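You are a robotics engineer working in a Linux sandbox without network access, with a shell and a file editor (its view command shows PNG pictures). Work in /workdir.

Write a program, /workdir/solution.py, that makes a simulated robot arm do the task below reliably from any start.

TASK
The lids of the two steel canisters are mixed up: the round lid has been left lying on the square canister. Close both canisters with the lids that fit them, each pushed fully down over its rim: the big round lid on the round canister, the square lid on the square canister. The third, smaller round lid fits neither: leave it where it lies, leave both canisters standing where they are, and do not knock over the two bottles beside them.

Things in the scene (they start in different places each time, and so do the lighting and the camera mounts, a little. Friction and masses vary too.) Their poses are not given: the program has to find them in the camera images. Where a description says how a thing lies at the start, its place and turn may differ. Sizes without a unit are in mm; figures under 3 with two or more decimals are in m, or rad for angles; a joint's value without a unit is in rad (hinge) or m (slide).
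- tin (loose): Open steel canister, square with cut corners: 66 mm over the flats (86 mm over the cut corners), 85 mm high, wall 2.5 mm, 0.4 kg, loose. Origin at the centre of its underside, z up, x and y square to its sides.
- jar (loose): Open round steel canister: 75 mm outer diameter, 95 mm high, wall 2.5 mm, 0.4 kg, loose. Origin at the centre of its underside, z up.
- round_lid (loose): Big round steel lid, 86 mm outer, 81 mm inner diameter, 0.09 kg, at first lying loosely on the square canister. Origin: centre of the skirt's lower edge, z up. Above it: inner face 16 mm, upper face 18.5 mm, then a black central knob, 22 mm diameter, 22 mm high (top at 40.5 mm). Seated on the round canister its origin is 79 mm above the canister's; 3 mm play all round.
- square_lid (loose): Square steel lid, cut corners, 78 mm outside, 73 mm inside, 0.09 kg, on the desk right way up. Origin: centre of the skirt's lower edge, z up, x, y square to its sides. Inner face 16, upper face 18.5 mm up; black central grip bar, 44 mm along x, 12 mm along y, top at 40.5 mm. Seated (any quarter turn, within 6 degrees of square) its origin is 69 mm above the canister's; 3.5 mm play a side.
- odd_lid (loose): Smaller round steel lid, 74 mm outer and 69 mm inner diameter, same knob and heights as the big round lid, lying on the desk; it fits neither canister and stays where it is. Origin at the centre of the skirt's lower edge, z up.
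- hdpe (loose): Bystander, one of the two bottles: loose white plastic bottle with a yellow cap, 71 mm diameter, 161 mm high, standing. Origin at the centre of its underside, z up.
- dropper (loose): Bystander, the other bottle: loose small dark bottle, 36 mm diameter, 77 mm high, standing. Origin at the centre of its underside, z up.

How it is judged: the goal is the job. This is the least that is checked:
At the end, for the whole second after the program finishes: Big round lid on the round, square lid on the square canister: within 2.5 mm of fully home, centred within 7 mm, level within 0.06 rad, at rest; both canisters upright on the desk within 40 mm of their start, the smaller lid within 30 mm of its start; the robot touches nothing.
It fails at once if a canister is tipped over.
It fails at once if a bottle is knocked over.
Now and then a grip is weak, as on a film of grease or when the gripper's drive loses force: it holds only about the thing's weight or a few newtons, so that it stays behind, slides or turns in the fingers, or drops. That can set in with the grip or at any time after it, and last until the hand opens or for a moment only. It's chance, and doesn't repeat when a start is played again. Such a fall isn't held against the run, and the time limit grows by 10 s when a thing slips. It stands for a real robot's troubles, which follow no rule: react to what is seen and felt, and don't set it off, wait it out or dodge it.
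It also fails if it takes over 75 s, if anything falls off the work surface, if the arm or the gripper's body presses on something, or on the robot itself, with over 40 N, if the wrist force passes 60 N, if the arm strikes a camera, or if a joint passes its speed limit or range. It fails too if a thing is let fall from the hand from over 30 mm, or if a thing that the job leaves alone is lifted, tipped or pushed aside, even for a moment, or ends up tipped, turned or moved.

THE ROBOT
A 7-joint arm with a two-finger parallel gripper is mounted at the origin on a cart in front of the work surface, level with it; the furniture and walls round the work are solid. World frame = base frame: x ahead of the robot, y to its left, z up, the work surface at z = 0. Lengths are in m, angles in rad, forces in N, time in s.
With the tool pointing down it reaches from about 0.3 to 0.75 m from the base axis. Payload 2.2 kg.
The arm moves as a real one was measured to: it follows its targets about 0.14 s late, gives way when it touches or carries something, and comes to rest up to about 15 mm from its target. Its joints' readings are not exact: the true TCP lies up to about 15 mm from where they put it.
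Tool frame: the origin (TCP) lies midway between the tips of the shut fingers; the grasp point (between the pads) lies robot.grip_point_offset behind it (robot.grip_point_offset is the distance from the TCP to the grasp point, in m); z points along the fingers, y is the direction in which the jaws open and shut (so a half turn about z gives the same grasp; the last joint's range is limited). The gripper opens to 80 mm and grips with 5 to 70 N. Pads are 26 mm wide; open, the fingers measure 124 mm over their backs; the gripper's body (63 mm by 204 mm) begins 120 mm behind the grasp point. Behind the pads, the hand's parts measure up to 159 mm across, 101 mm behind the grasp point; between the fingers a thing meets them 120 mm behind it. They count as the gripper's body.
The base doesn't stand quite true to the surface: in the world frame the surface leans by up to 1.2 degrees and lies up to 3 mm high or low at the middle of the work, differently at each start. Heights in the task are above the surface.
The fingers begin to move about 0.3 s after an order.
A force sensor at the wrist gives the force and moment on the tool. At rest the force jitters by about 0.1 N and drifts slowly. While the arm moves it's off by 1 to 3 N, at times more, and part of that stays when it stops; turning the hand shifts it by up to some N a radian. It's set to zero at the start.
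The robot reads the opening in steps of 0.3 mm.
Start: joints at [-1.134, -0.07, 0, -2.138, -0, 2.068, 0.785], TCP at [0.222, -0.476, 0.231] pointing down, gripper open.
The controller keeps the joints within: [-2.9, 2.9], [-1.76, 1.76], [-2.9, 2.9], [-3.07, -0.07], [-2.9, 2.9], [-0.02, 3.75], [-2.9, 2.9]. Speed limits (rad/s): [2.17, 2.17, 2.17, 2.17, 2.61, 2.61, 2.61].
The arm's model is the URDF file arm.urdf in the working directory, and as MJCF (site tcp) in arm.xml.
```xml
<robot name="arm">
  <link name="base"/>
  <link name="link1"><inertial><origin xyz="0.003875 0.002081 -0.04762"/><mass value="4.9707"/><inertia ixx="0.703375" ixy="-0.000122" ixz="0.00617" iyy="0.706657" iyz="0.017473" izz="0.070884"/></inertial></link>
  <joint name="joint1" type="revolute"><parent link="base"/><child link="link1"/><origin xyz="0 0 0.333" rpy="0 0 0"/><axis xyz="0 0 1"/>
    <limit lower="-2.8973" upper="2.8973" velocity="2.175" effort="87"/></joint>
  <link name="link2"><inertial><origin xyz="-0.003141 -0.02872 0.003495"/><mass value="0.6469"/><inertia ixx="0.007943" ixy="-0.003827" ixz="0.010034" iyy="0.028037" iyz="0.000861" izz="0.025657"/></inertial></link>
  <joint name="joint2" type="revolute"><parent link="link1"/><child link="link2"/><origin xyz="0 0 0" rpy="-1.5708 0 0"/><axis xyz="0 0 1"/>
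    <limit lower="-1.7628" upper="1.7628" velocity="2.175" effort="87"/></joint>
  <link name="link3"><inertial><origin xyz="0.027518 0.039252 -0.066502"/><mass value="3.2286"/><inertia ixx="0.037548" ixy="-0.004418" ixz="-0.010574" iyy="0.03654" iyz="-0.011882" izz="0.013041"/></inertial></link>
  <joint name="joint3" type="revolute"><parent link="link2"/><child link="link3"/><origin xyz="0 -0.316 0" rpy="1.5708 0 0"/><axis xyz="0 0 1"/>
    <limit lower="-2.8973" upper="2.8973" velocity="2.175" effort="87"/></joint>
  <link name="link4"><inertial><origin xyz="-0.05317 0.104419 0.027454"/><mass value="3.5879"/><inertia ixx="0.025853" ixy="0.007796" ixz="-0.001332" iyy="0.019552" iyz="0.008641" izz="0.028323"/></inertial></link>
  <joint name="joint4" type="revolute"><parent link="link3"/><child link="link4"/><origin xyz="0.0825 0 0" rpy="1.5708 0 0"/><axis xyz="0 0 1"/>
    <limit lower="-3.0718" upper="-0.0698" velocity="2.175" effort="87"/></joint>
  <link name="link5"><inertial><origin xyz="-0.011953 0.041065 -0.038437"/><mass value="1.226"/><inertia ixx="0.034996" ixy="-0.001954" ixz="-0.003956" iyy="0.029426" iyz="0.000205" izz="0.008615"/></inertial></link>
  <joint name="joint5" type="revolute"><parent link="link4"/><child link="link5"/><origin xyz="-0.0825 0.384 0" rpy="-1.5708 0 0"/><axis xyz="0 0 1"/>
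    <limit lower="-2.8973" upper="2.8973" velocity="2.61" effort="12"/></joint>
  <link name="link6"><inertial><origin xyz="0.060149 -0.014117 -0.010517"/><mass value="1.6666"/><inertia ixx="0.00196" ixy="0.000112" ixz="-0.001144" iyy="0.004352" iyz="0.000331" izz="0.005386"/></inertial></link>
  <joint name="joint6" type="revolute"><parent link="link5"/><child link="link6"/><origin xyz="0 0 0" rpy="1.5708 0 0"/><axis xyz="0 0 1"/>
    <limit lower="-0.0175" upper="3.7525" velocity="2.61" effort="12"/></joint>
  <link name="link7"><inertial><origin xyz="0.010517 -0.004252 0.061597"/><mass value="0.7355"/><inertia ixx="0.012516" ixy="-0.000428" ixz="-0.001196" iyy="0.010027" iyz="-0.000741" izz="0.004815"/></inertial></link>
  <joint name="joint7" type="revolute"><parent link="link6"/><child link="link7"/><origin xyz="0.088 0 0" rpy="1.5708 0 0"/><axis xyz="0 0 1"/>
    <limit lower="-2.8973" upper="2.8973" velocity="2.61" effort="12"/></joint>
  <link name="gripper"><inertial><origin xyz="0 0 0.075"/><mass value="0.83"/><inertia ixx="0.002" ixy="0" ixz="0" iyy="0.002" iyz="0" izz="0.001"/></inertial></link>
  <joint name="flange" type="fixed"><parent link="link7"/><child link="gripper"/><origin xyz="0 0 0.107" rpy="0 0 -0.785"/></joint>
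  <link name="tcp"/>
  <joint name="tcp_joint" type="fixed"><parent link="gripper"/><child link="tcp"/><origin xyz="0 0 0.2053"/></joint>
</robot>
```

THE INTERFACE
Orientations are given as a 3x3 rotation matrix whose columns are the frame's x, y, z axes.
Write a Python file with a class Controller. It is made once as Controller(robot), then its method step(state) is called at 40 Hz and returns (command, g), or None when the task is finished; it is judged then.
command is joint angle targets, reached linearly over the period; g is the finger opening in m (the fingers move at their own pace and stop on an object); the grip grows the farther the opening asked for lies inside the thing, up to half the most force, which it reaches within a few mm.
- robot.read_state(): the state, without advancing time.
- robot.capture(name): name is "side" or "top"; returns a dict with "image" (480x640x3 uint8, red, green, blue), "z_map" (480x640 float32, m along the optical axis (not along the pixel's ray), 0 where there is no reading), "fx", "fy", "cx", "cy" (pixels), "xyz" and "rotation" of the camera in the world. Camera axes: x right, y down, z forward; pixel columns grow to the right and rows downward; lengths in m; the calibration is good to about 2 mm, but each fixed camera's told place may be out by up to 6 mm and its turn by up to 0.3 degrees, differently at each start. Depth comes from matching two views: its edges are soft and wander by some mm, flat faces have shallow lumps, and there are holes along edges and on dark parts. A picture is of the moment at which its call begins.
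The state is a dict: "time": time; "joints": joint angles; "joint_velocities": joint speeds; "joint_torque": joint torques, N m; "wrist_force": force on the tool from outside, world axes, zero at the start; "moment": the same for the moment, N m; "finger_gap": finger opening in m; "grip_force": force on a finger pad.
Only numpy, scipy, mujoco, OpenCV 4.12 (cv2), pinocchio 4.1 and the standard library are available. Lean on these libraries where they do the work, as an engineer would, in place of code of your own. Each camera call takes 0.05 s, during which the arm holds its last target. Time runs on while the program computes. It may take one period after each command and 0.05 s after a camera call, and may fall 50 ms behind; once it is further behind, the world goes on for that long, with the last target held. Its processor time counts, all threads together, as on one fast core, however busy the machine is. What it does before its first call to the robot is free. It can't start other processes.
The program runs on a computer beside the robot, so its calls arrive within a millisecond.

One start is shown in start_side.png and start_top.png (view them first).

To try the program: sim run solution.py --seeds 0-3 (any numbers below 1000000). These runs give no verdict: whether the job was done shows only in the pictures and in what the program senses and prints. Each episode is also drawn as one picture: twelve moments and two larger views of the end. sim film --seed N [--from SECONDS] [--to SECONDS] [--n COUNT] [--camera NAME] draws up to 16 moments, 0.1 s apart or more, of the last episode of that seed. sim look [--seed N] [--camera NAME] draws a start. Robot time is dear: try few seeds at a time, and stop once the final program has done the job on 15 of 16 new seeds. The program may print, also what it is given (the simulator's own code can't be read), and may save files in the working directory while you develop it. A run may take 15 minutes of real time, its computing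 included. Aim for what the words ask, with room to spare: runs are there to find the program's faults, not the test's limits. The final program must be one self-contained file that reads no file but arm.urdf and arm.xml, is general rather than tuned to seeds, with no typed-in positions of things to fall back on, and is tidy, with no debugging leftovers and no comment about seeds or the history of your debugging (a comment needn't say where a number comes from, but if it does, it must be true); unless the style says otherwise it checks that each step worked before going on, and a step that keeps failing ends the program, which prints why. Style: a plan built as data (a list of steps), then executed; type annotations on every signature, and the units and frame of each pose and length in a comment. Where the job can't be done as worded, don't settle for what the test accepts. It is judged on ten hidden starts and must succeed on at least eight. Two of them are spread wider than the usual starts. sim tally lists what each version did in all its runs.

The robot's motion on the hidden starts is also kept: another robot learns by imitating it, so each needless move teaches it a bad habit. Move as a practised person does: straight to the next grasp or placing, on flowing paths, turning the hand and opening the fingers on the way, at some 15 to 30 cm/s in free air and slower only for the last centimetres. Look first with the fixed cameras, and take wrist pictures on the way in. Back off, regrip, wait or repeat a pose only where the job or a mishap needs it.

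View /workdir/start_side.png

View /workdir/start_top.png

```bash
cd /workdir; ls -la; cat arm.xml; sim --help; nproc; python -V
```

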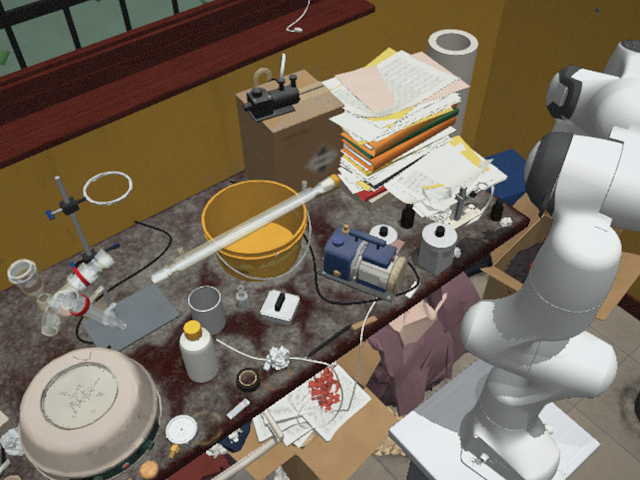

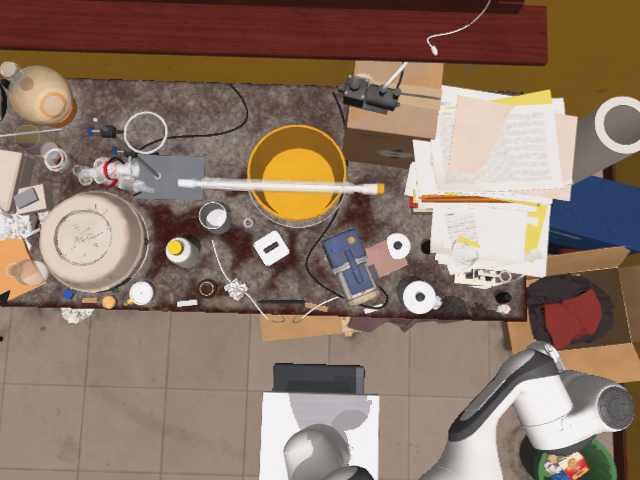

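```text
total 976
drwxr-xr-x  3 agent agent   4096 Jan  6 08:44 .
drwxr-xr-x 23 root  root    4096 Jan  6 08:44 ..
-rw-r--r--  1 agent agent   3568 Jan  1  1970 arm.urdf
-rw-r--r--  1 agent agent   2534 Jan  1  1970 arm.xml
drwxr-xr-x  2 agent agent   4096 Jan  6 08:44 pics
-rw-r--r--  1 agent agent 560573 Jan  1  1970 start_side.png
-rw-r--r--  1 agent agent 415064 Jan  1  1970 start_top.png
<mujoco model="arm">
  <compiler angle="radian" eulerseq="XYZ"/>
  <worldbody>
    <body name="link1" pos="0 0 0.333" euler="0 0 0">
      <joint name="joint1" axis="0 0 1" range="-2.8973 2.8973" armature="0.22"/>
      <inertial pos="0.003875 0.002081 -0.04762" mass="4.9707" fullinertia="0.703375 0.706657 0.070884 -0.000122 0.00617 0.017473"/>
      <body name="link2" pos="0 0 0" euler="-1.5708 0 0">
        <joint name="joint2" axis="0 0 1" range="-1.7628 1.7628" armature="0.194"/>
        <inertial pos="-0.003141 -0.02872 0.003495" mass="0.6469" fullinertia="0.007943 0.028037 0.025657 -0.003827 0.010034 0.000861"/>
        <body name="link3" pos="0 -0.316 0" euler="1.5708 0 0">
          <joint name="joint3" axis="0 0 1" range="-2.8973 2.8973" armature="0.172"/>
          <inertial pos="0.027518 0.039252 -0.066502" mass="3.2286" fullinertia="0.037548 0.03654 0.013041 -0.004418 -0.010574 -0.011882"/>
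          <body name="link4" pos="0.0825 0 0" euler="1.5708 0 0">
            <joint name="joint4" axis="0 0 1" range="-3.0718 -0.0698" armature="0.162"/>
            <inertial pos="-0.05317 0.104419 0.027454" mass="3.5879" fullinertia="0.025853 0.019552 0.028323 0.007796 -0.001332 0.008641"/>
            <body name="link5" pos="-0.0825 0.384 0" euler="-1.5708 0 0">
              <joint name="joint5" axis="0 0 1" range="-2.8973 2.8973" armature="0.018"/>
              <inertial pos="-0.011953 0.041065 -0.038437" mass="1.226" fullinertia="0.034996 0.029426 0.008615 -0.001954 -0.003956 0.000205"/>
              <body name="link6" pos="0 0 0" euler="1.5708 0 0">
                <joint name="joint6" axis="0 0 1" range="-0.0175 3.7525" armature="0.047"/>
                <inertial pos="0.060149 -0.014117 -0.010517" mass="1.6666" fullinertia="0.00196 0.004352 0.005386 0.000112 -0.001144 0.000331"/>
                <body name="link7" pos="0.088 0 0" euler="1.5708 0 0">
                  <joint name="joint7" axis="0 0 1" range="-2.8973 2.8973" armature="0.038"/>
                  <inertial pos="0.010517 -0.004252 0.061597" mass="0.7355" fullinertia="0.012516 0.010027 0.004815 -0.000428 -0.001196 -0.000741"/>
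                  <body name="gripper" pos="0 0 0.107" euler="0 0 -0.785">
                    <inertial pos="0 0 0.075" mass="0.83" diaginertia="0.002 0.002 0.001"/>
                    <site name="tcp" pos="0 0 0.2053"/>
                  </body>
                </body>
              </body>
            </body>
          </body>
        </body>
      </body>
    </body>
  </worldbody>
</mujoco>usage: sim [-h] {run,look,film,tally} ...

positional arguments:
  {run,look,film,tally}

options:
  -h, --help            show this help message and exit
4
Python 3.13.15
```

```bash
cd /workdir; for c in run look film tally; do sim $c --help; done; ls pics; for s in 1 2 3 4 5 6; do sim look --seed $s --camera top; done; sim tally
```

```text
usage: sim run [-h] [--seeds SEEDS] [--film] program

positional arguments:
  program

options:
  -h, --help     show this help message and exit
  --seeds SEEDS
  --film
usage: sim look [-h] [--seed SEED] [--camera CAMERA]

options:
  -h, --help       show this help message and exit
  --seed SEED
  --camera CAMERA
usage: sim film [-h] [--seed SEED] [--from START] [--to STOP] [--n N]
                [--camera CAMERA]

options:
  -h, --help       show this help message and exit
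  --seed SEED
  --from START
  --to STOP
  --n N
  --camera CAMERA
usage: sim tally [-h] [program]

positional arguments:
  program

options:
  -h, --help  show this help message and exit
picture: /workdir/pics/look_1.png
picture: /workdir/pics/look_2.png
picture: /workdir/pics/look_3.png
picture: /workdir/pics/look_4.png
picture: /workdir/pics/look_5.png
picture: /workdir/pics/look_6.png
no runs yet
```

```bash
cd /workdir; cat > grab.py <<'E'
import numpy as np, pickle, os, time
class Controller:
    def __init__(s, robot):
        s.r=robot
        print([a for a in dir(robot) if not a.startswith('_')], robot.grip_point_offset)
    def step(s, st):
        d={'st':st,'top':[s.r.capture('top') for _ in range(3)],'side':[s.r.capture('side') for _ in range(3)]}
        os.makedirs('data',exist_ok=True)
        pickle.dump(d,open('data/g_%d.pkl'%time.time_ns(),'wb'))
        print(st)
        for c in('top','side'): print({k:v for k,v in d[c][0].items() if k not in('image','z_map')})
        return None
E
python -c "
import cv2,numpy as np
I=[cv2.imread(f'pics/look_{i}.png') for i in range(1,7)];print(I[0].shape)
cv2.imwrite('pics/m.png',np.vstack([np.hstack(I[i:i+2]) for i in (0,2,4)]))"; time sim run grab.py --seeds 0-1; ls data
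```

View /workdir/pics/m.png

```text
(480, 640, 3)
seed 0: ran (1.6 s)
  peaks (forces smoothed over 0.04 s; joint_speed as a share of its limit): {'wrist_N': 0.1, 'joint_speed': 0.0}
  printed:
    ['MotionError', 'capture', 'grip_point_offset', 'read_state'] 0.0189
    {'time': 0.0, 'joints': array([-1.13400827e+00, -7.06548046e-02,  4.00783793e-05, -2.13825058e+00,
           -1.57469097e-07,  2.06784013e+00,  7.85015536e-01]), 'joint_velocities': array([-0.00176717, -0.00151726, -0.00154508, -0.00048692,  0.00111886,
            0.00258512, -0.00011175]), 'joint_torque': array([-1.45046386e-01, -2.72717979e+01, -2.19586264e-01,  2.27911234e+01,
            5.55842627e-01,  2.45123029e+00, -1.19642759e-02]), 'wrist_force': array([0., 0., 0.]), 'moment': array([-0.00225132, -0.00145624, -0.00338634]), 'grip_force': 0.0, 'finger_gap': 0.080454}
    {'fx': 552.0762327274067, 'fy': 552.0762327274067, 'cx': 317.7478323812705, 'cy': 244.35743905703885, 'xyz': array([0.3665546 , 0.00767655, 1.5552971 ]), 'rotation': array([[ 0.00263969, -0.9914912 ,  0.13014697],
           [-0.99995363, -0.00141181,  0.00952593],
           [-0.00926113, -0.13016608, -0.99144895]])}
    {'fx': 630.5422761509029, 'fy': 630.5422761509029, 'cx': 318.92037277289273, 'cy': 256.11143515180356, 'xyz': array([-0.26211035,  0.63529229,  1.20971668]), 'rotation': array([[-0.64207434, -0.55921294,  0.52442486],
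           [-0.76638949,  0.48576337, -0.4203345 ],
           [-0.0196899 , -0.6717997 , -0.74047112]])}
seed 1: ran (1.6 s)
  peaks (forces smoothed over 0.04 s; joint_speed as a share of its limit): {'wrist_N': 0.04, 'joint_speed': 0.0}
  printed:
    ['MotionError', 'capture', 'grip_point_offset', 'read_state'] 0.0189
    {'time': 0.0, 'joints': array([-1.13399824e+00, -7.06470807e-02,  1.82692754e-06, -2.13826042e+00,
            2.64450666e-06,  2.06786708e+00,  7.84995923e-01]), 'joint_velocities': array([-1.46605747e-03, -6.59069408e-05,  1.85672193e-03,  2.24691432e-03,
            1.49264340e-03,  1.20944515e-03,  4.25812532e-04]), 'joint_torque': array([ 4.18421405e-01, -2.73634248e+01,  3.85626898e-01,  2.27829593e+01,
            5.82393448e-01,  2.44890469e+00, -1.39638934e-02]), 'wrist_force': array([0., 0., 0.]), 'moment': array([ 0.00334167, -0.0076456 ,  0.00226203]), 'grip_force': 0.0, 'finger_gap': 0.080454}
    {'fx': 552.0762327274067, 'fy': 552.0762327274067, 'cx': 317.7478323812705, 'cy': 244.35743905703885, 'xyz': array([0.39145007, 0.01599549, 1.55066174]), 'rotation': array([[-0.01914009, -0.99554139,  0.09236345],
           [-0.99980522,  0.01861316, -0.00656312],
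           [ 0.00481468, -0.09247108, -0.99570373]])}
    {'fx': 630.5422761509029, 'fy': 630.5422761509029, 'cx': 318.92037277289273, 'cy': 256.11143515180356, 'xyz': array([-0.22458391,  0.65505579,  1.23503582]), 'rotation': array([[-0.65413805, -0.57367884,  0.49294624],
           [-0.75634022,  0.48984719, -0.43358875],
           [ 0.00727236, -0.65646197, -0.75432407]])}
2 run
g_1799225174164005240.pkl
g_1799225174839429963.pkl

real	0m5.702s
user	0m0.013s
sys	0m0.012s
```

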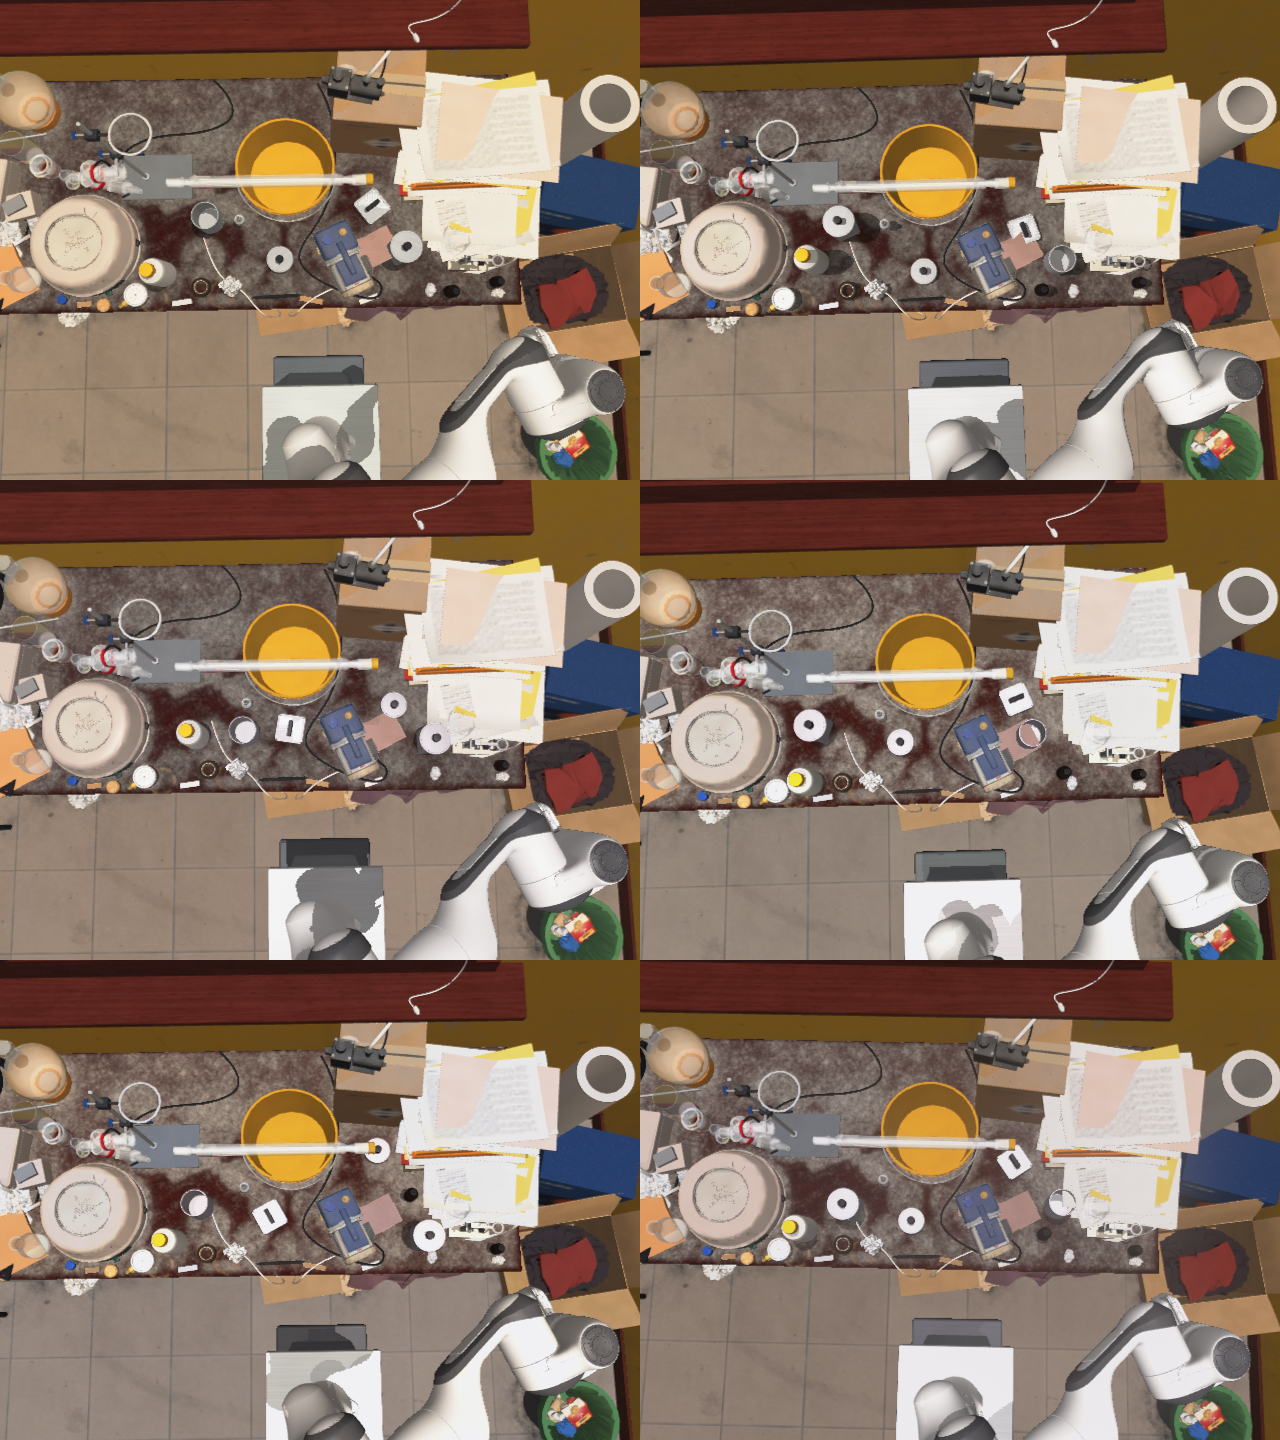

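```bash
cd /workdir; sim run grab.py --seeds 2-11 >/dev/null; i=0; for f in $(ls data/g_*); do mv $f data/s$i.pkl; i=$((i+1)); done
cat > viz.py <<'E'
import numpy as np,pickle,cv2,sys
def cloud(c):
    v,u=np.mgrid[:480,:640]; z=c['z_map']
    return np.dstack([(u-c['cx'])/c['fx']*z,(v-c['cy'])/c['fy']*z,z])@c['rotation'].T+c['xyz']
if __name__=='__main__':
  d=pickle.load(open(f'data/s{sys.argv[1]}.pkl','rb'))
  for cam,(x0,x1,y0,y1) in (('top',(140,480,150,330)),('side',(150,490,190,400))):
    c=d[cam][0];P=cloud(c)
    h=cv2.applyColorMap(np.clip((P[...,2]+.02)/.2*255,0,255).astype(np.uint8),cv2.COLORMAP_TURBO);h[c['z_map']==0]=0
    im=np.vstack([c['image'][y0:y1,x0:x1,::-1],h[y0:y1,x0:x1]])
    cv2.imwrite(f'pics/v_{cam}.png',cv2.resize(im,None,fx=4,fy=4,interpolation=cv2.INTER_NEAREST))
    a,b=d[cam][0]['z_map'],d[cam][1]['z_map'];m=(a>0)&(b>0)
    print(np.percentile(abs(a-b)[m],[50,90,99]),(d[cam][0]['image'].astype(float)-d[cam][1]['image']).std())
E
python viz.py 0
```

View /workdir/pics/v_top.png

View /workdir/pics/v_side.png

```text
[0.00461483 0.01413155 0.0281547 ] 0.7699135755747784
[0.00448823 0.01388445 0.03091182] 3.2632546255333303
```

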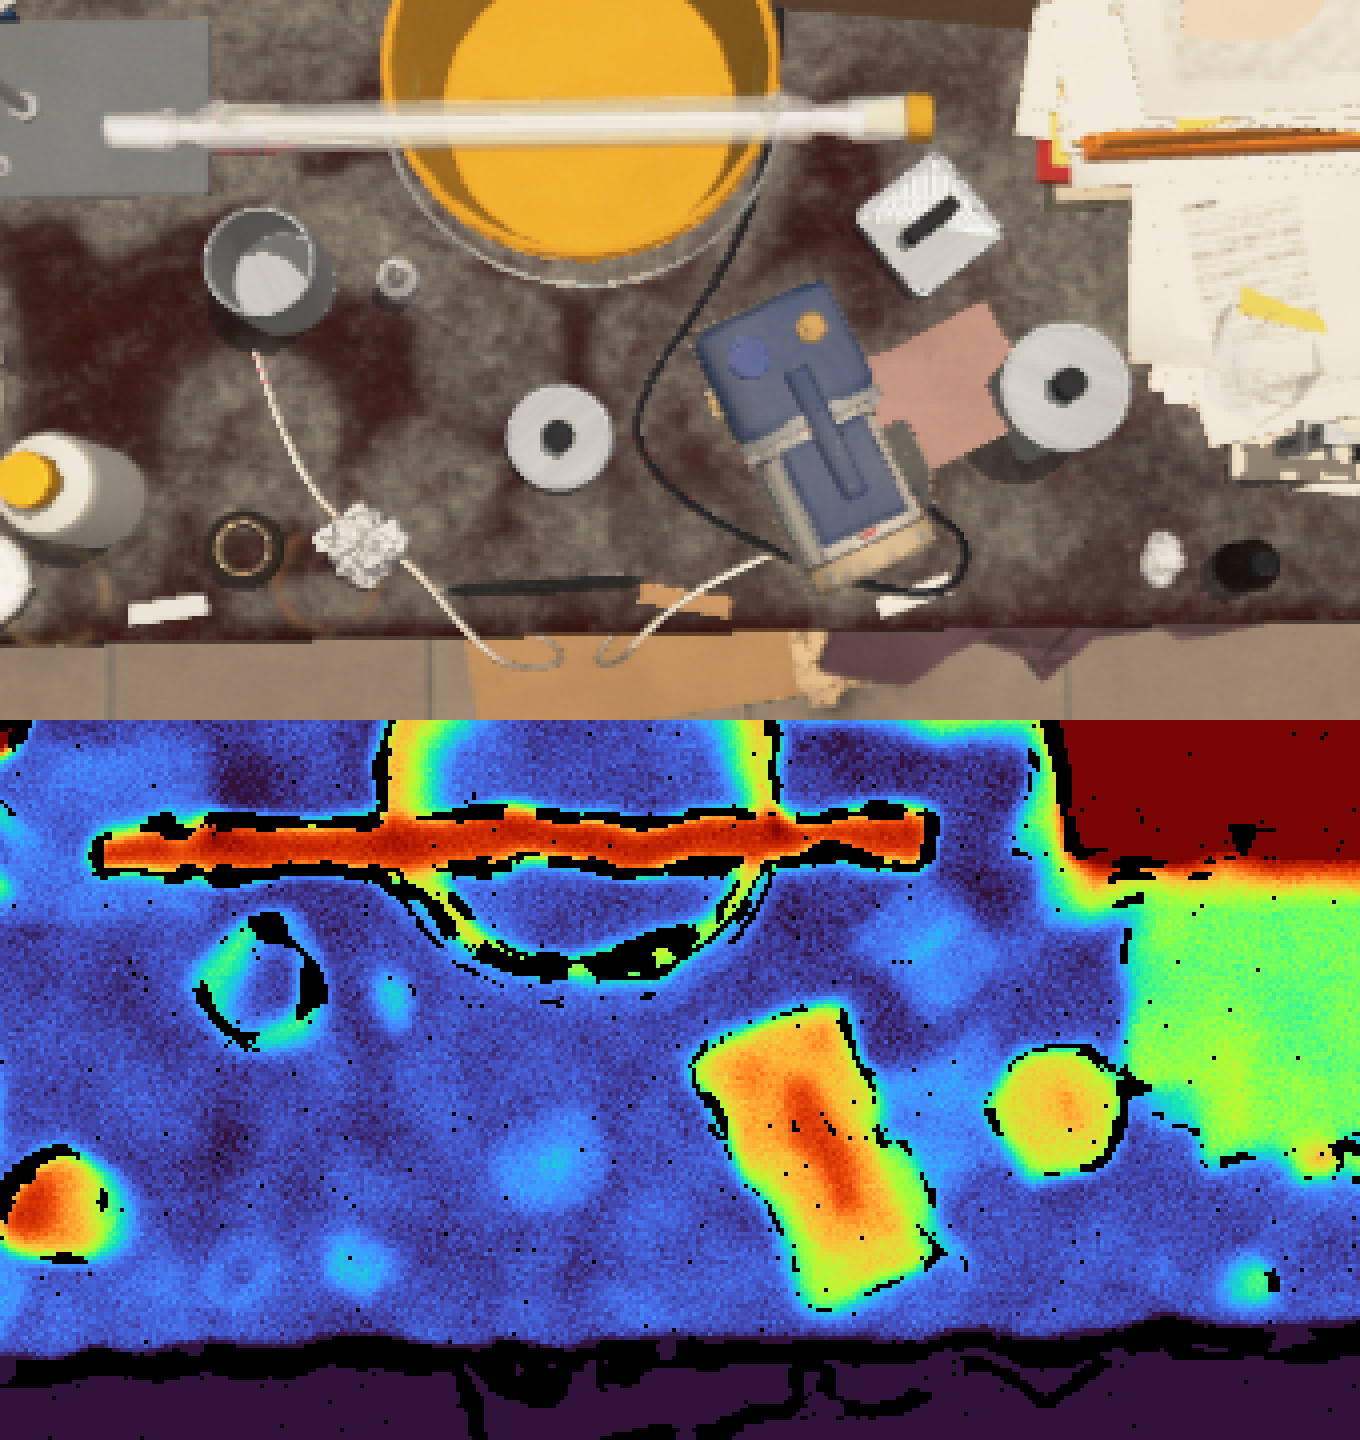

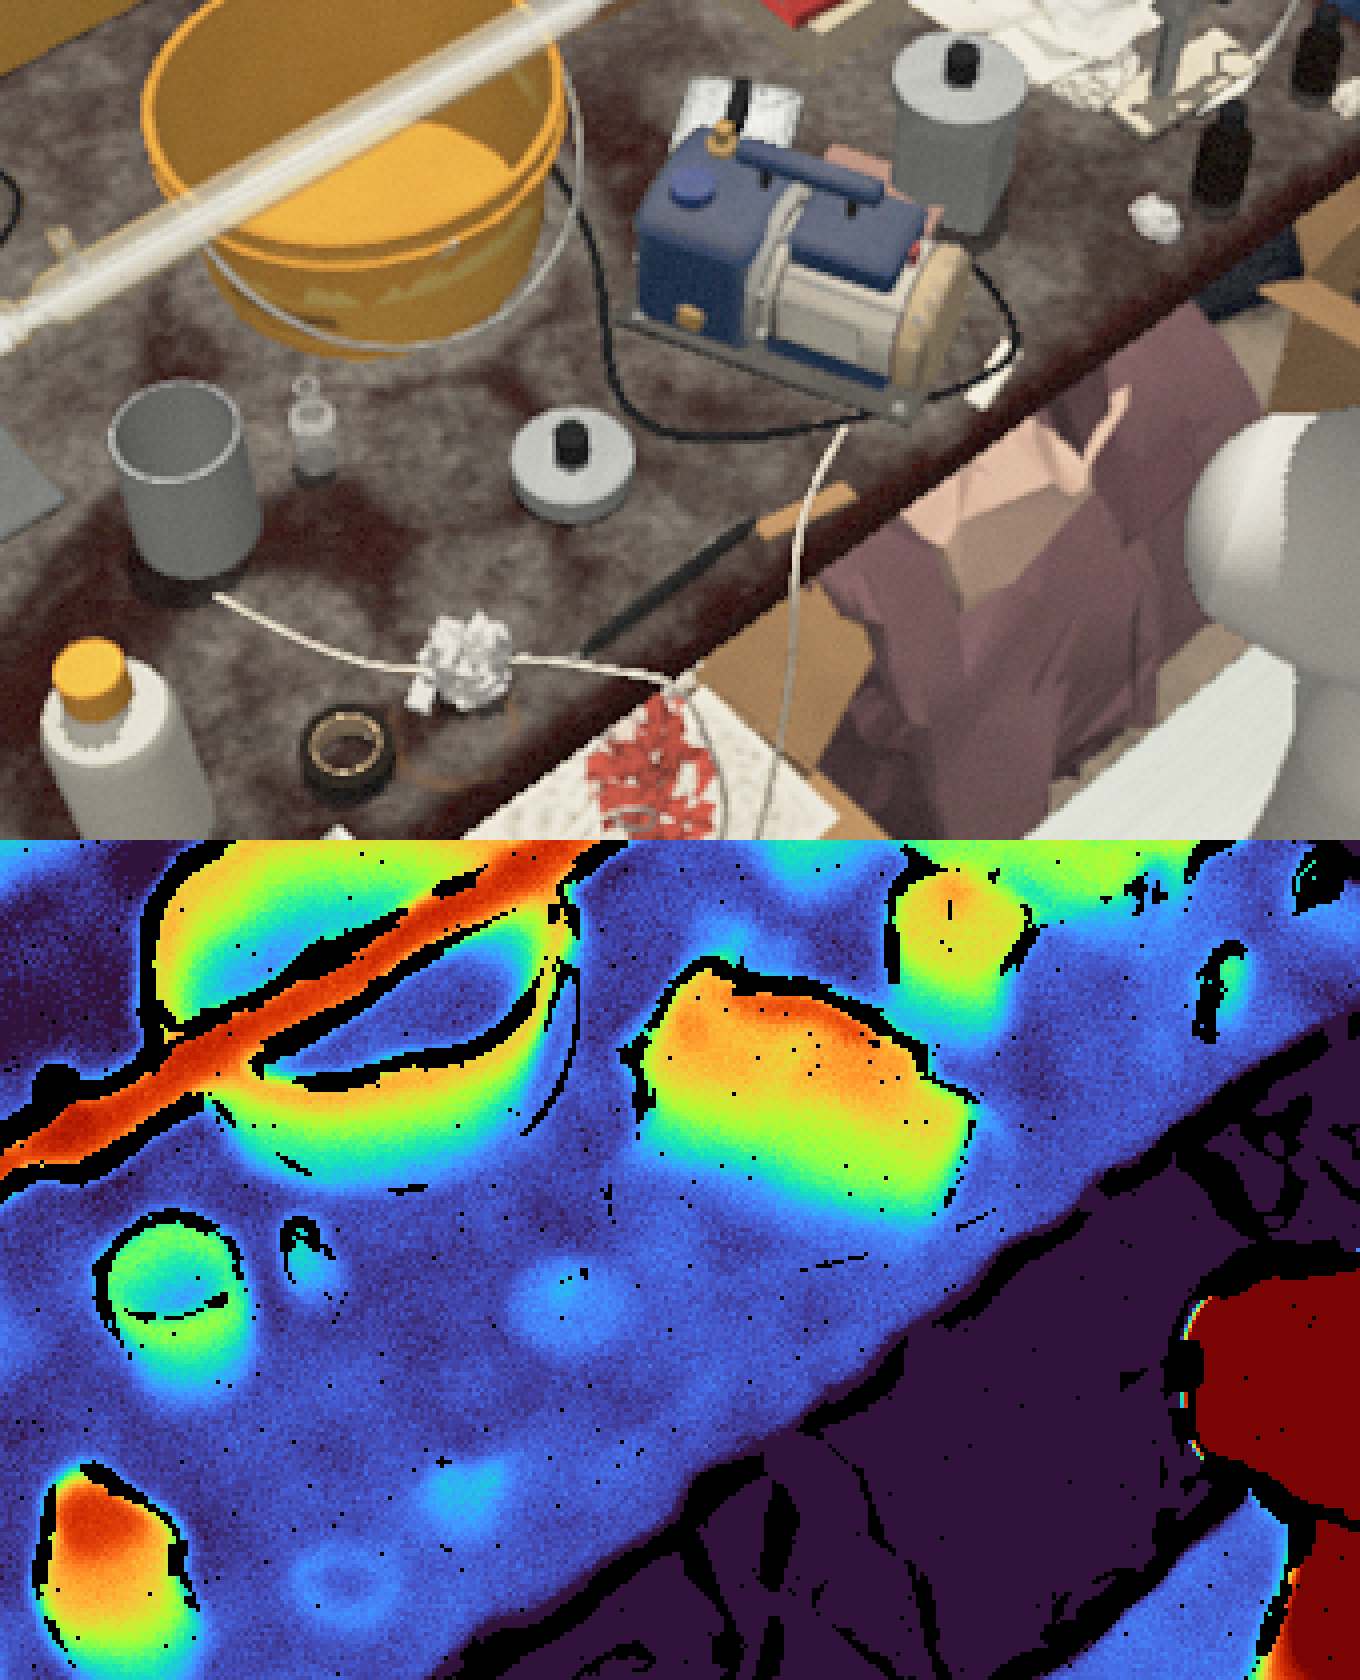

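```bash
cd /workdir; cat > probe.py <<'E'
import numpy as np, pickle, os, time, mujoco
from scipy.spatial.transform import Rotation as Rot
M=mujoco.MjModel.from_xml_path('arm.xml');D=mujoco.MjData(M)
def fk(q):
    D.qpos[:]=q;mujoco.mj_kinematics(M,D);mujoco.mj_comPos(M,D);return D.site_xpos[0].copy(),D.site_xmat[0].reshape(3,3).copy()
def ik(p,R,q):
    q=q.copy()
    for _ in range(8):
        a,B=fk(q);J=np.zeros((6,7));mujoco.mj_jacSite(M,D,J[:3],J[3:],0)
        e=np.r_[p-a,Rot.from_matrix(R@B.T).as_rotvec()];Ji=np.linalg.pinv(J)
        n=np.zeros(7);n[2]=-q[2]*.2
        q+=Ji@e+(np.eye(7)-Ji@J)@n
    return q
def down(y): return Rot.from_euler('z',y).as_matrix()@np.diag([1,-1,-1.])
class Controller:
    def __init__(s, robot):
        s.r=robot;s.g=s.run();s.log=[];s.pics=[]
    def run(s):
        q=s.st['joints'].copy();p,R=fk(q);y=np.arctan2(R[1,0],R[0,0]);print(p,y)
        s.pics.append((s.st,s.r.capture('top'),s.r.capture('side')))
        for P,Y,g in [((.45,-.3,.22),-.6,.08),((.45,-.3,.18),.9,.05),((.48,0,.25),0,.05),((.5,.12,.12),-.7,.05),((.5,.12,.12),.9,.05),((.52,.3,.22),.9,.022)]:
            P=np.array(P)
            for i in range(1,81):
                t=i/80;t=t**3*(10-15*t+6*t*t);q=ik(p+(P-p)*t,down(y+(Y-y)*t),q);yield q,g
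            p,y=P,Y
            for i in range(30):yield q,g
            print(np.round((fk(s.st['joints'])[0]-p)*1e3,1),np.round((s.st['joints']-q)*1e3,1),s.st['wrist_force'].round(2),s.st['moment'].round(3))
            s.pics.append((s.st,s.r.capture('top'),s.r.capture('side')))
        pickle.dump((s.log,s.pics),open('data/p_%d.pkl'%time.time_ns(),'wb'))
    def step(s, st):
        s.st=st;c=next(s.g,None)
        if c: s.log.append((st,c))
        return c
E
sim run probe.py --seeds 0; mv data/p_* data/p0.pkl
cat > v2.py <<'E'
import pickle,cv2,numpy as np,sys
from probe import fk
def proj(c,P):
    X=(P-c['xyz'])@c['rotation'];return np.stack([X[...,0]/X[...,2]*c['fx']+c['cx'],X[...,1]/X[...,2]*c['fy']+c['cy']],-1)
log,pics=pickle.load(open(sys.argv[1],'rb'));rows=[]
for st,t,s in pics[1:]:
    p,R=fk(st['joints']);r=[]
    for c in(t,s):
        u=proj(c,p-R[:,2]*.06).round().astype(int);im=cv2.copyMakeBorder(c['image'][...,::-1],100,100,100,100,0)[u[1]+25:u[1]+175,u[0]+25:u[0]+175]
        im=cv2.resize(im,None,fx=3.5,fy=3.5,interpolation=cv2.INTER_CUBIC);w=(proj(c,p)-u+75.5)*3.5-.5
        cv2.circle(im,tuple(w.round().astype(int)),3,(0,0,255),-1);r.append(im)
    rows.append(np.vstack(r))
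cv2.imwrite('pics/a.png',np.hstack(rows[:3]));cv2.imwrite('pics/b.png',np.hstack(rows[3:]))
E
python v2.py data/p0.pkl; ls pics
```

View /workdir/pics/a.png

View /workdir/pics/b.png

```text
seed 0: ran (18.5 s)
  peaks (forces smoothed over 0.04 s; joint_speed as a share of its limit): {'wrist_N': 0.97, 'joint_speed': 0.56}
  printed:
    [ 0.22209779 -0.47566551  0.23126414] -1.1339832297652948
    [-5.6  3.8 -2. ] [-12.3 -15.1  12.5 -22.7   0.    4.2  -5.4] [-1.38  0.07 -0.63] [-0.028  0.09   0.012]
    [-0.8  1.4  1.6] [-11.3  -0.1  12.4   6.    0.  -13.7  15.2] [-2.54 -2.25 -0.16] [-0.209  0.148  0.035]
    [ 3.3 -2.4 -9. ] [-16.1  18.6  11.8  -3.9  -0.   21.  -19.3] [-1.86 -0.55 -0.17] [-0.072  0.152  0.012]
    [-3.3 -2.8 -0.8] [-15.3  -4.1  11.3  -5.8  -0.   -5.3 -19.1] [-0.99 -0.02  0.15] [-0.023  0.06   0.007]
    [-3.5 -1.7 -0.8] [-12.9  -4.1  11.   -5.8  -0.   -5.3  13.4] [-2.47 -2.21 -0.  ] [-0.218  0.168  0.027]
    [-1.4 -3.3 -3.2] [-14.4 -12.   10.6 -26.3   0.   21.2 -18.7] [-2.23 -2.14 -0.21] [-0.232  0.169  0.031]
seed 0 drawn, picture: /workdir/pics/film_13_0.png
1 run
a.png
b.png
film_13_0.png
look_1.png
look_2.png
look_3.png
look_4.png
look_5.png
look_6.png
m.png
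v_side.png
v_top.png
```

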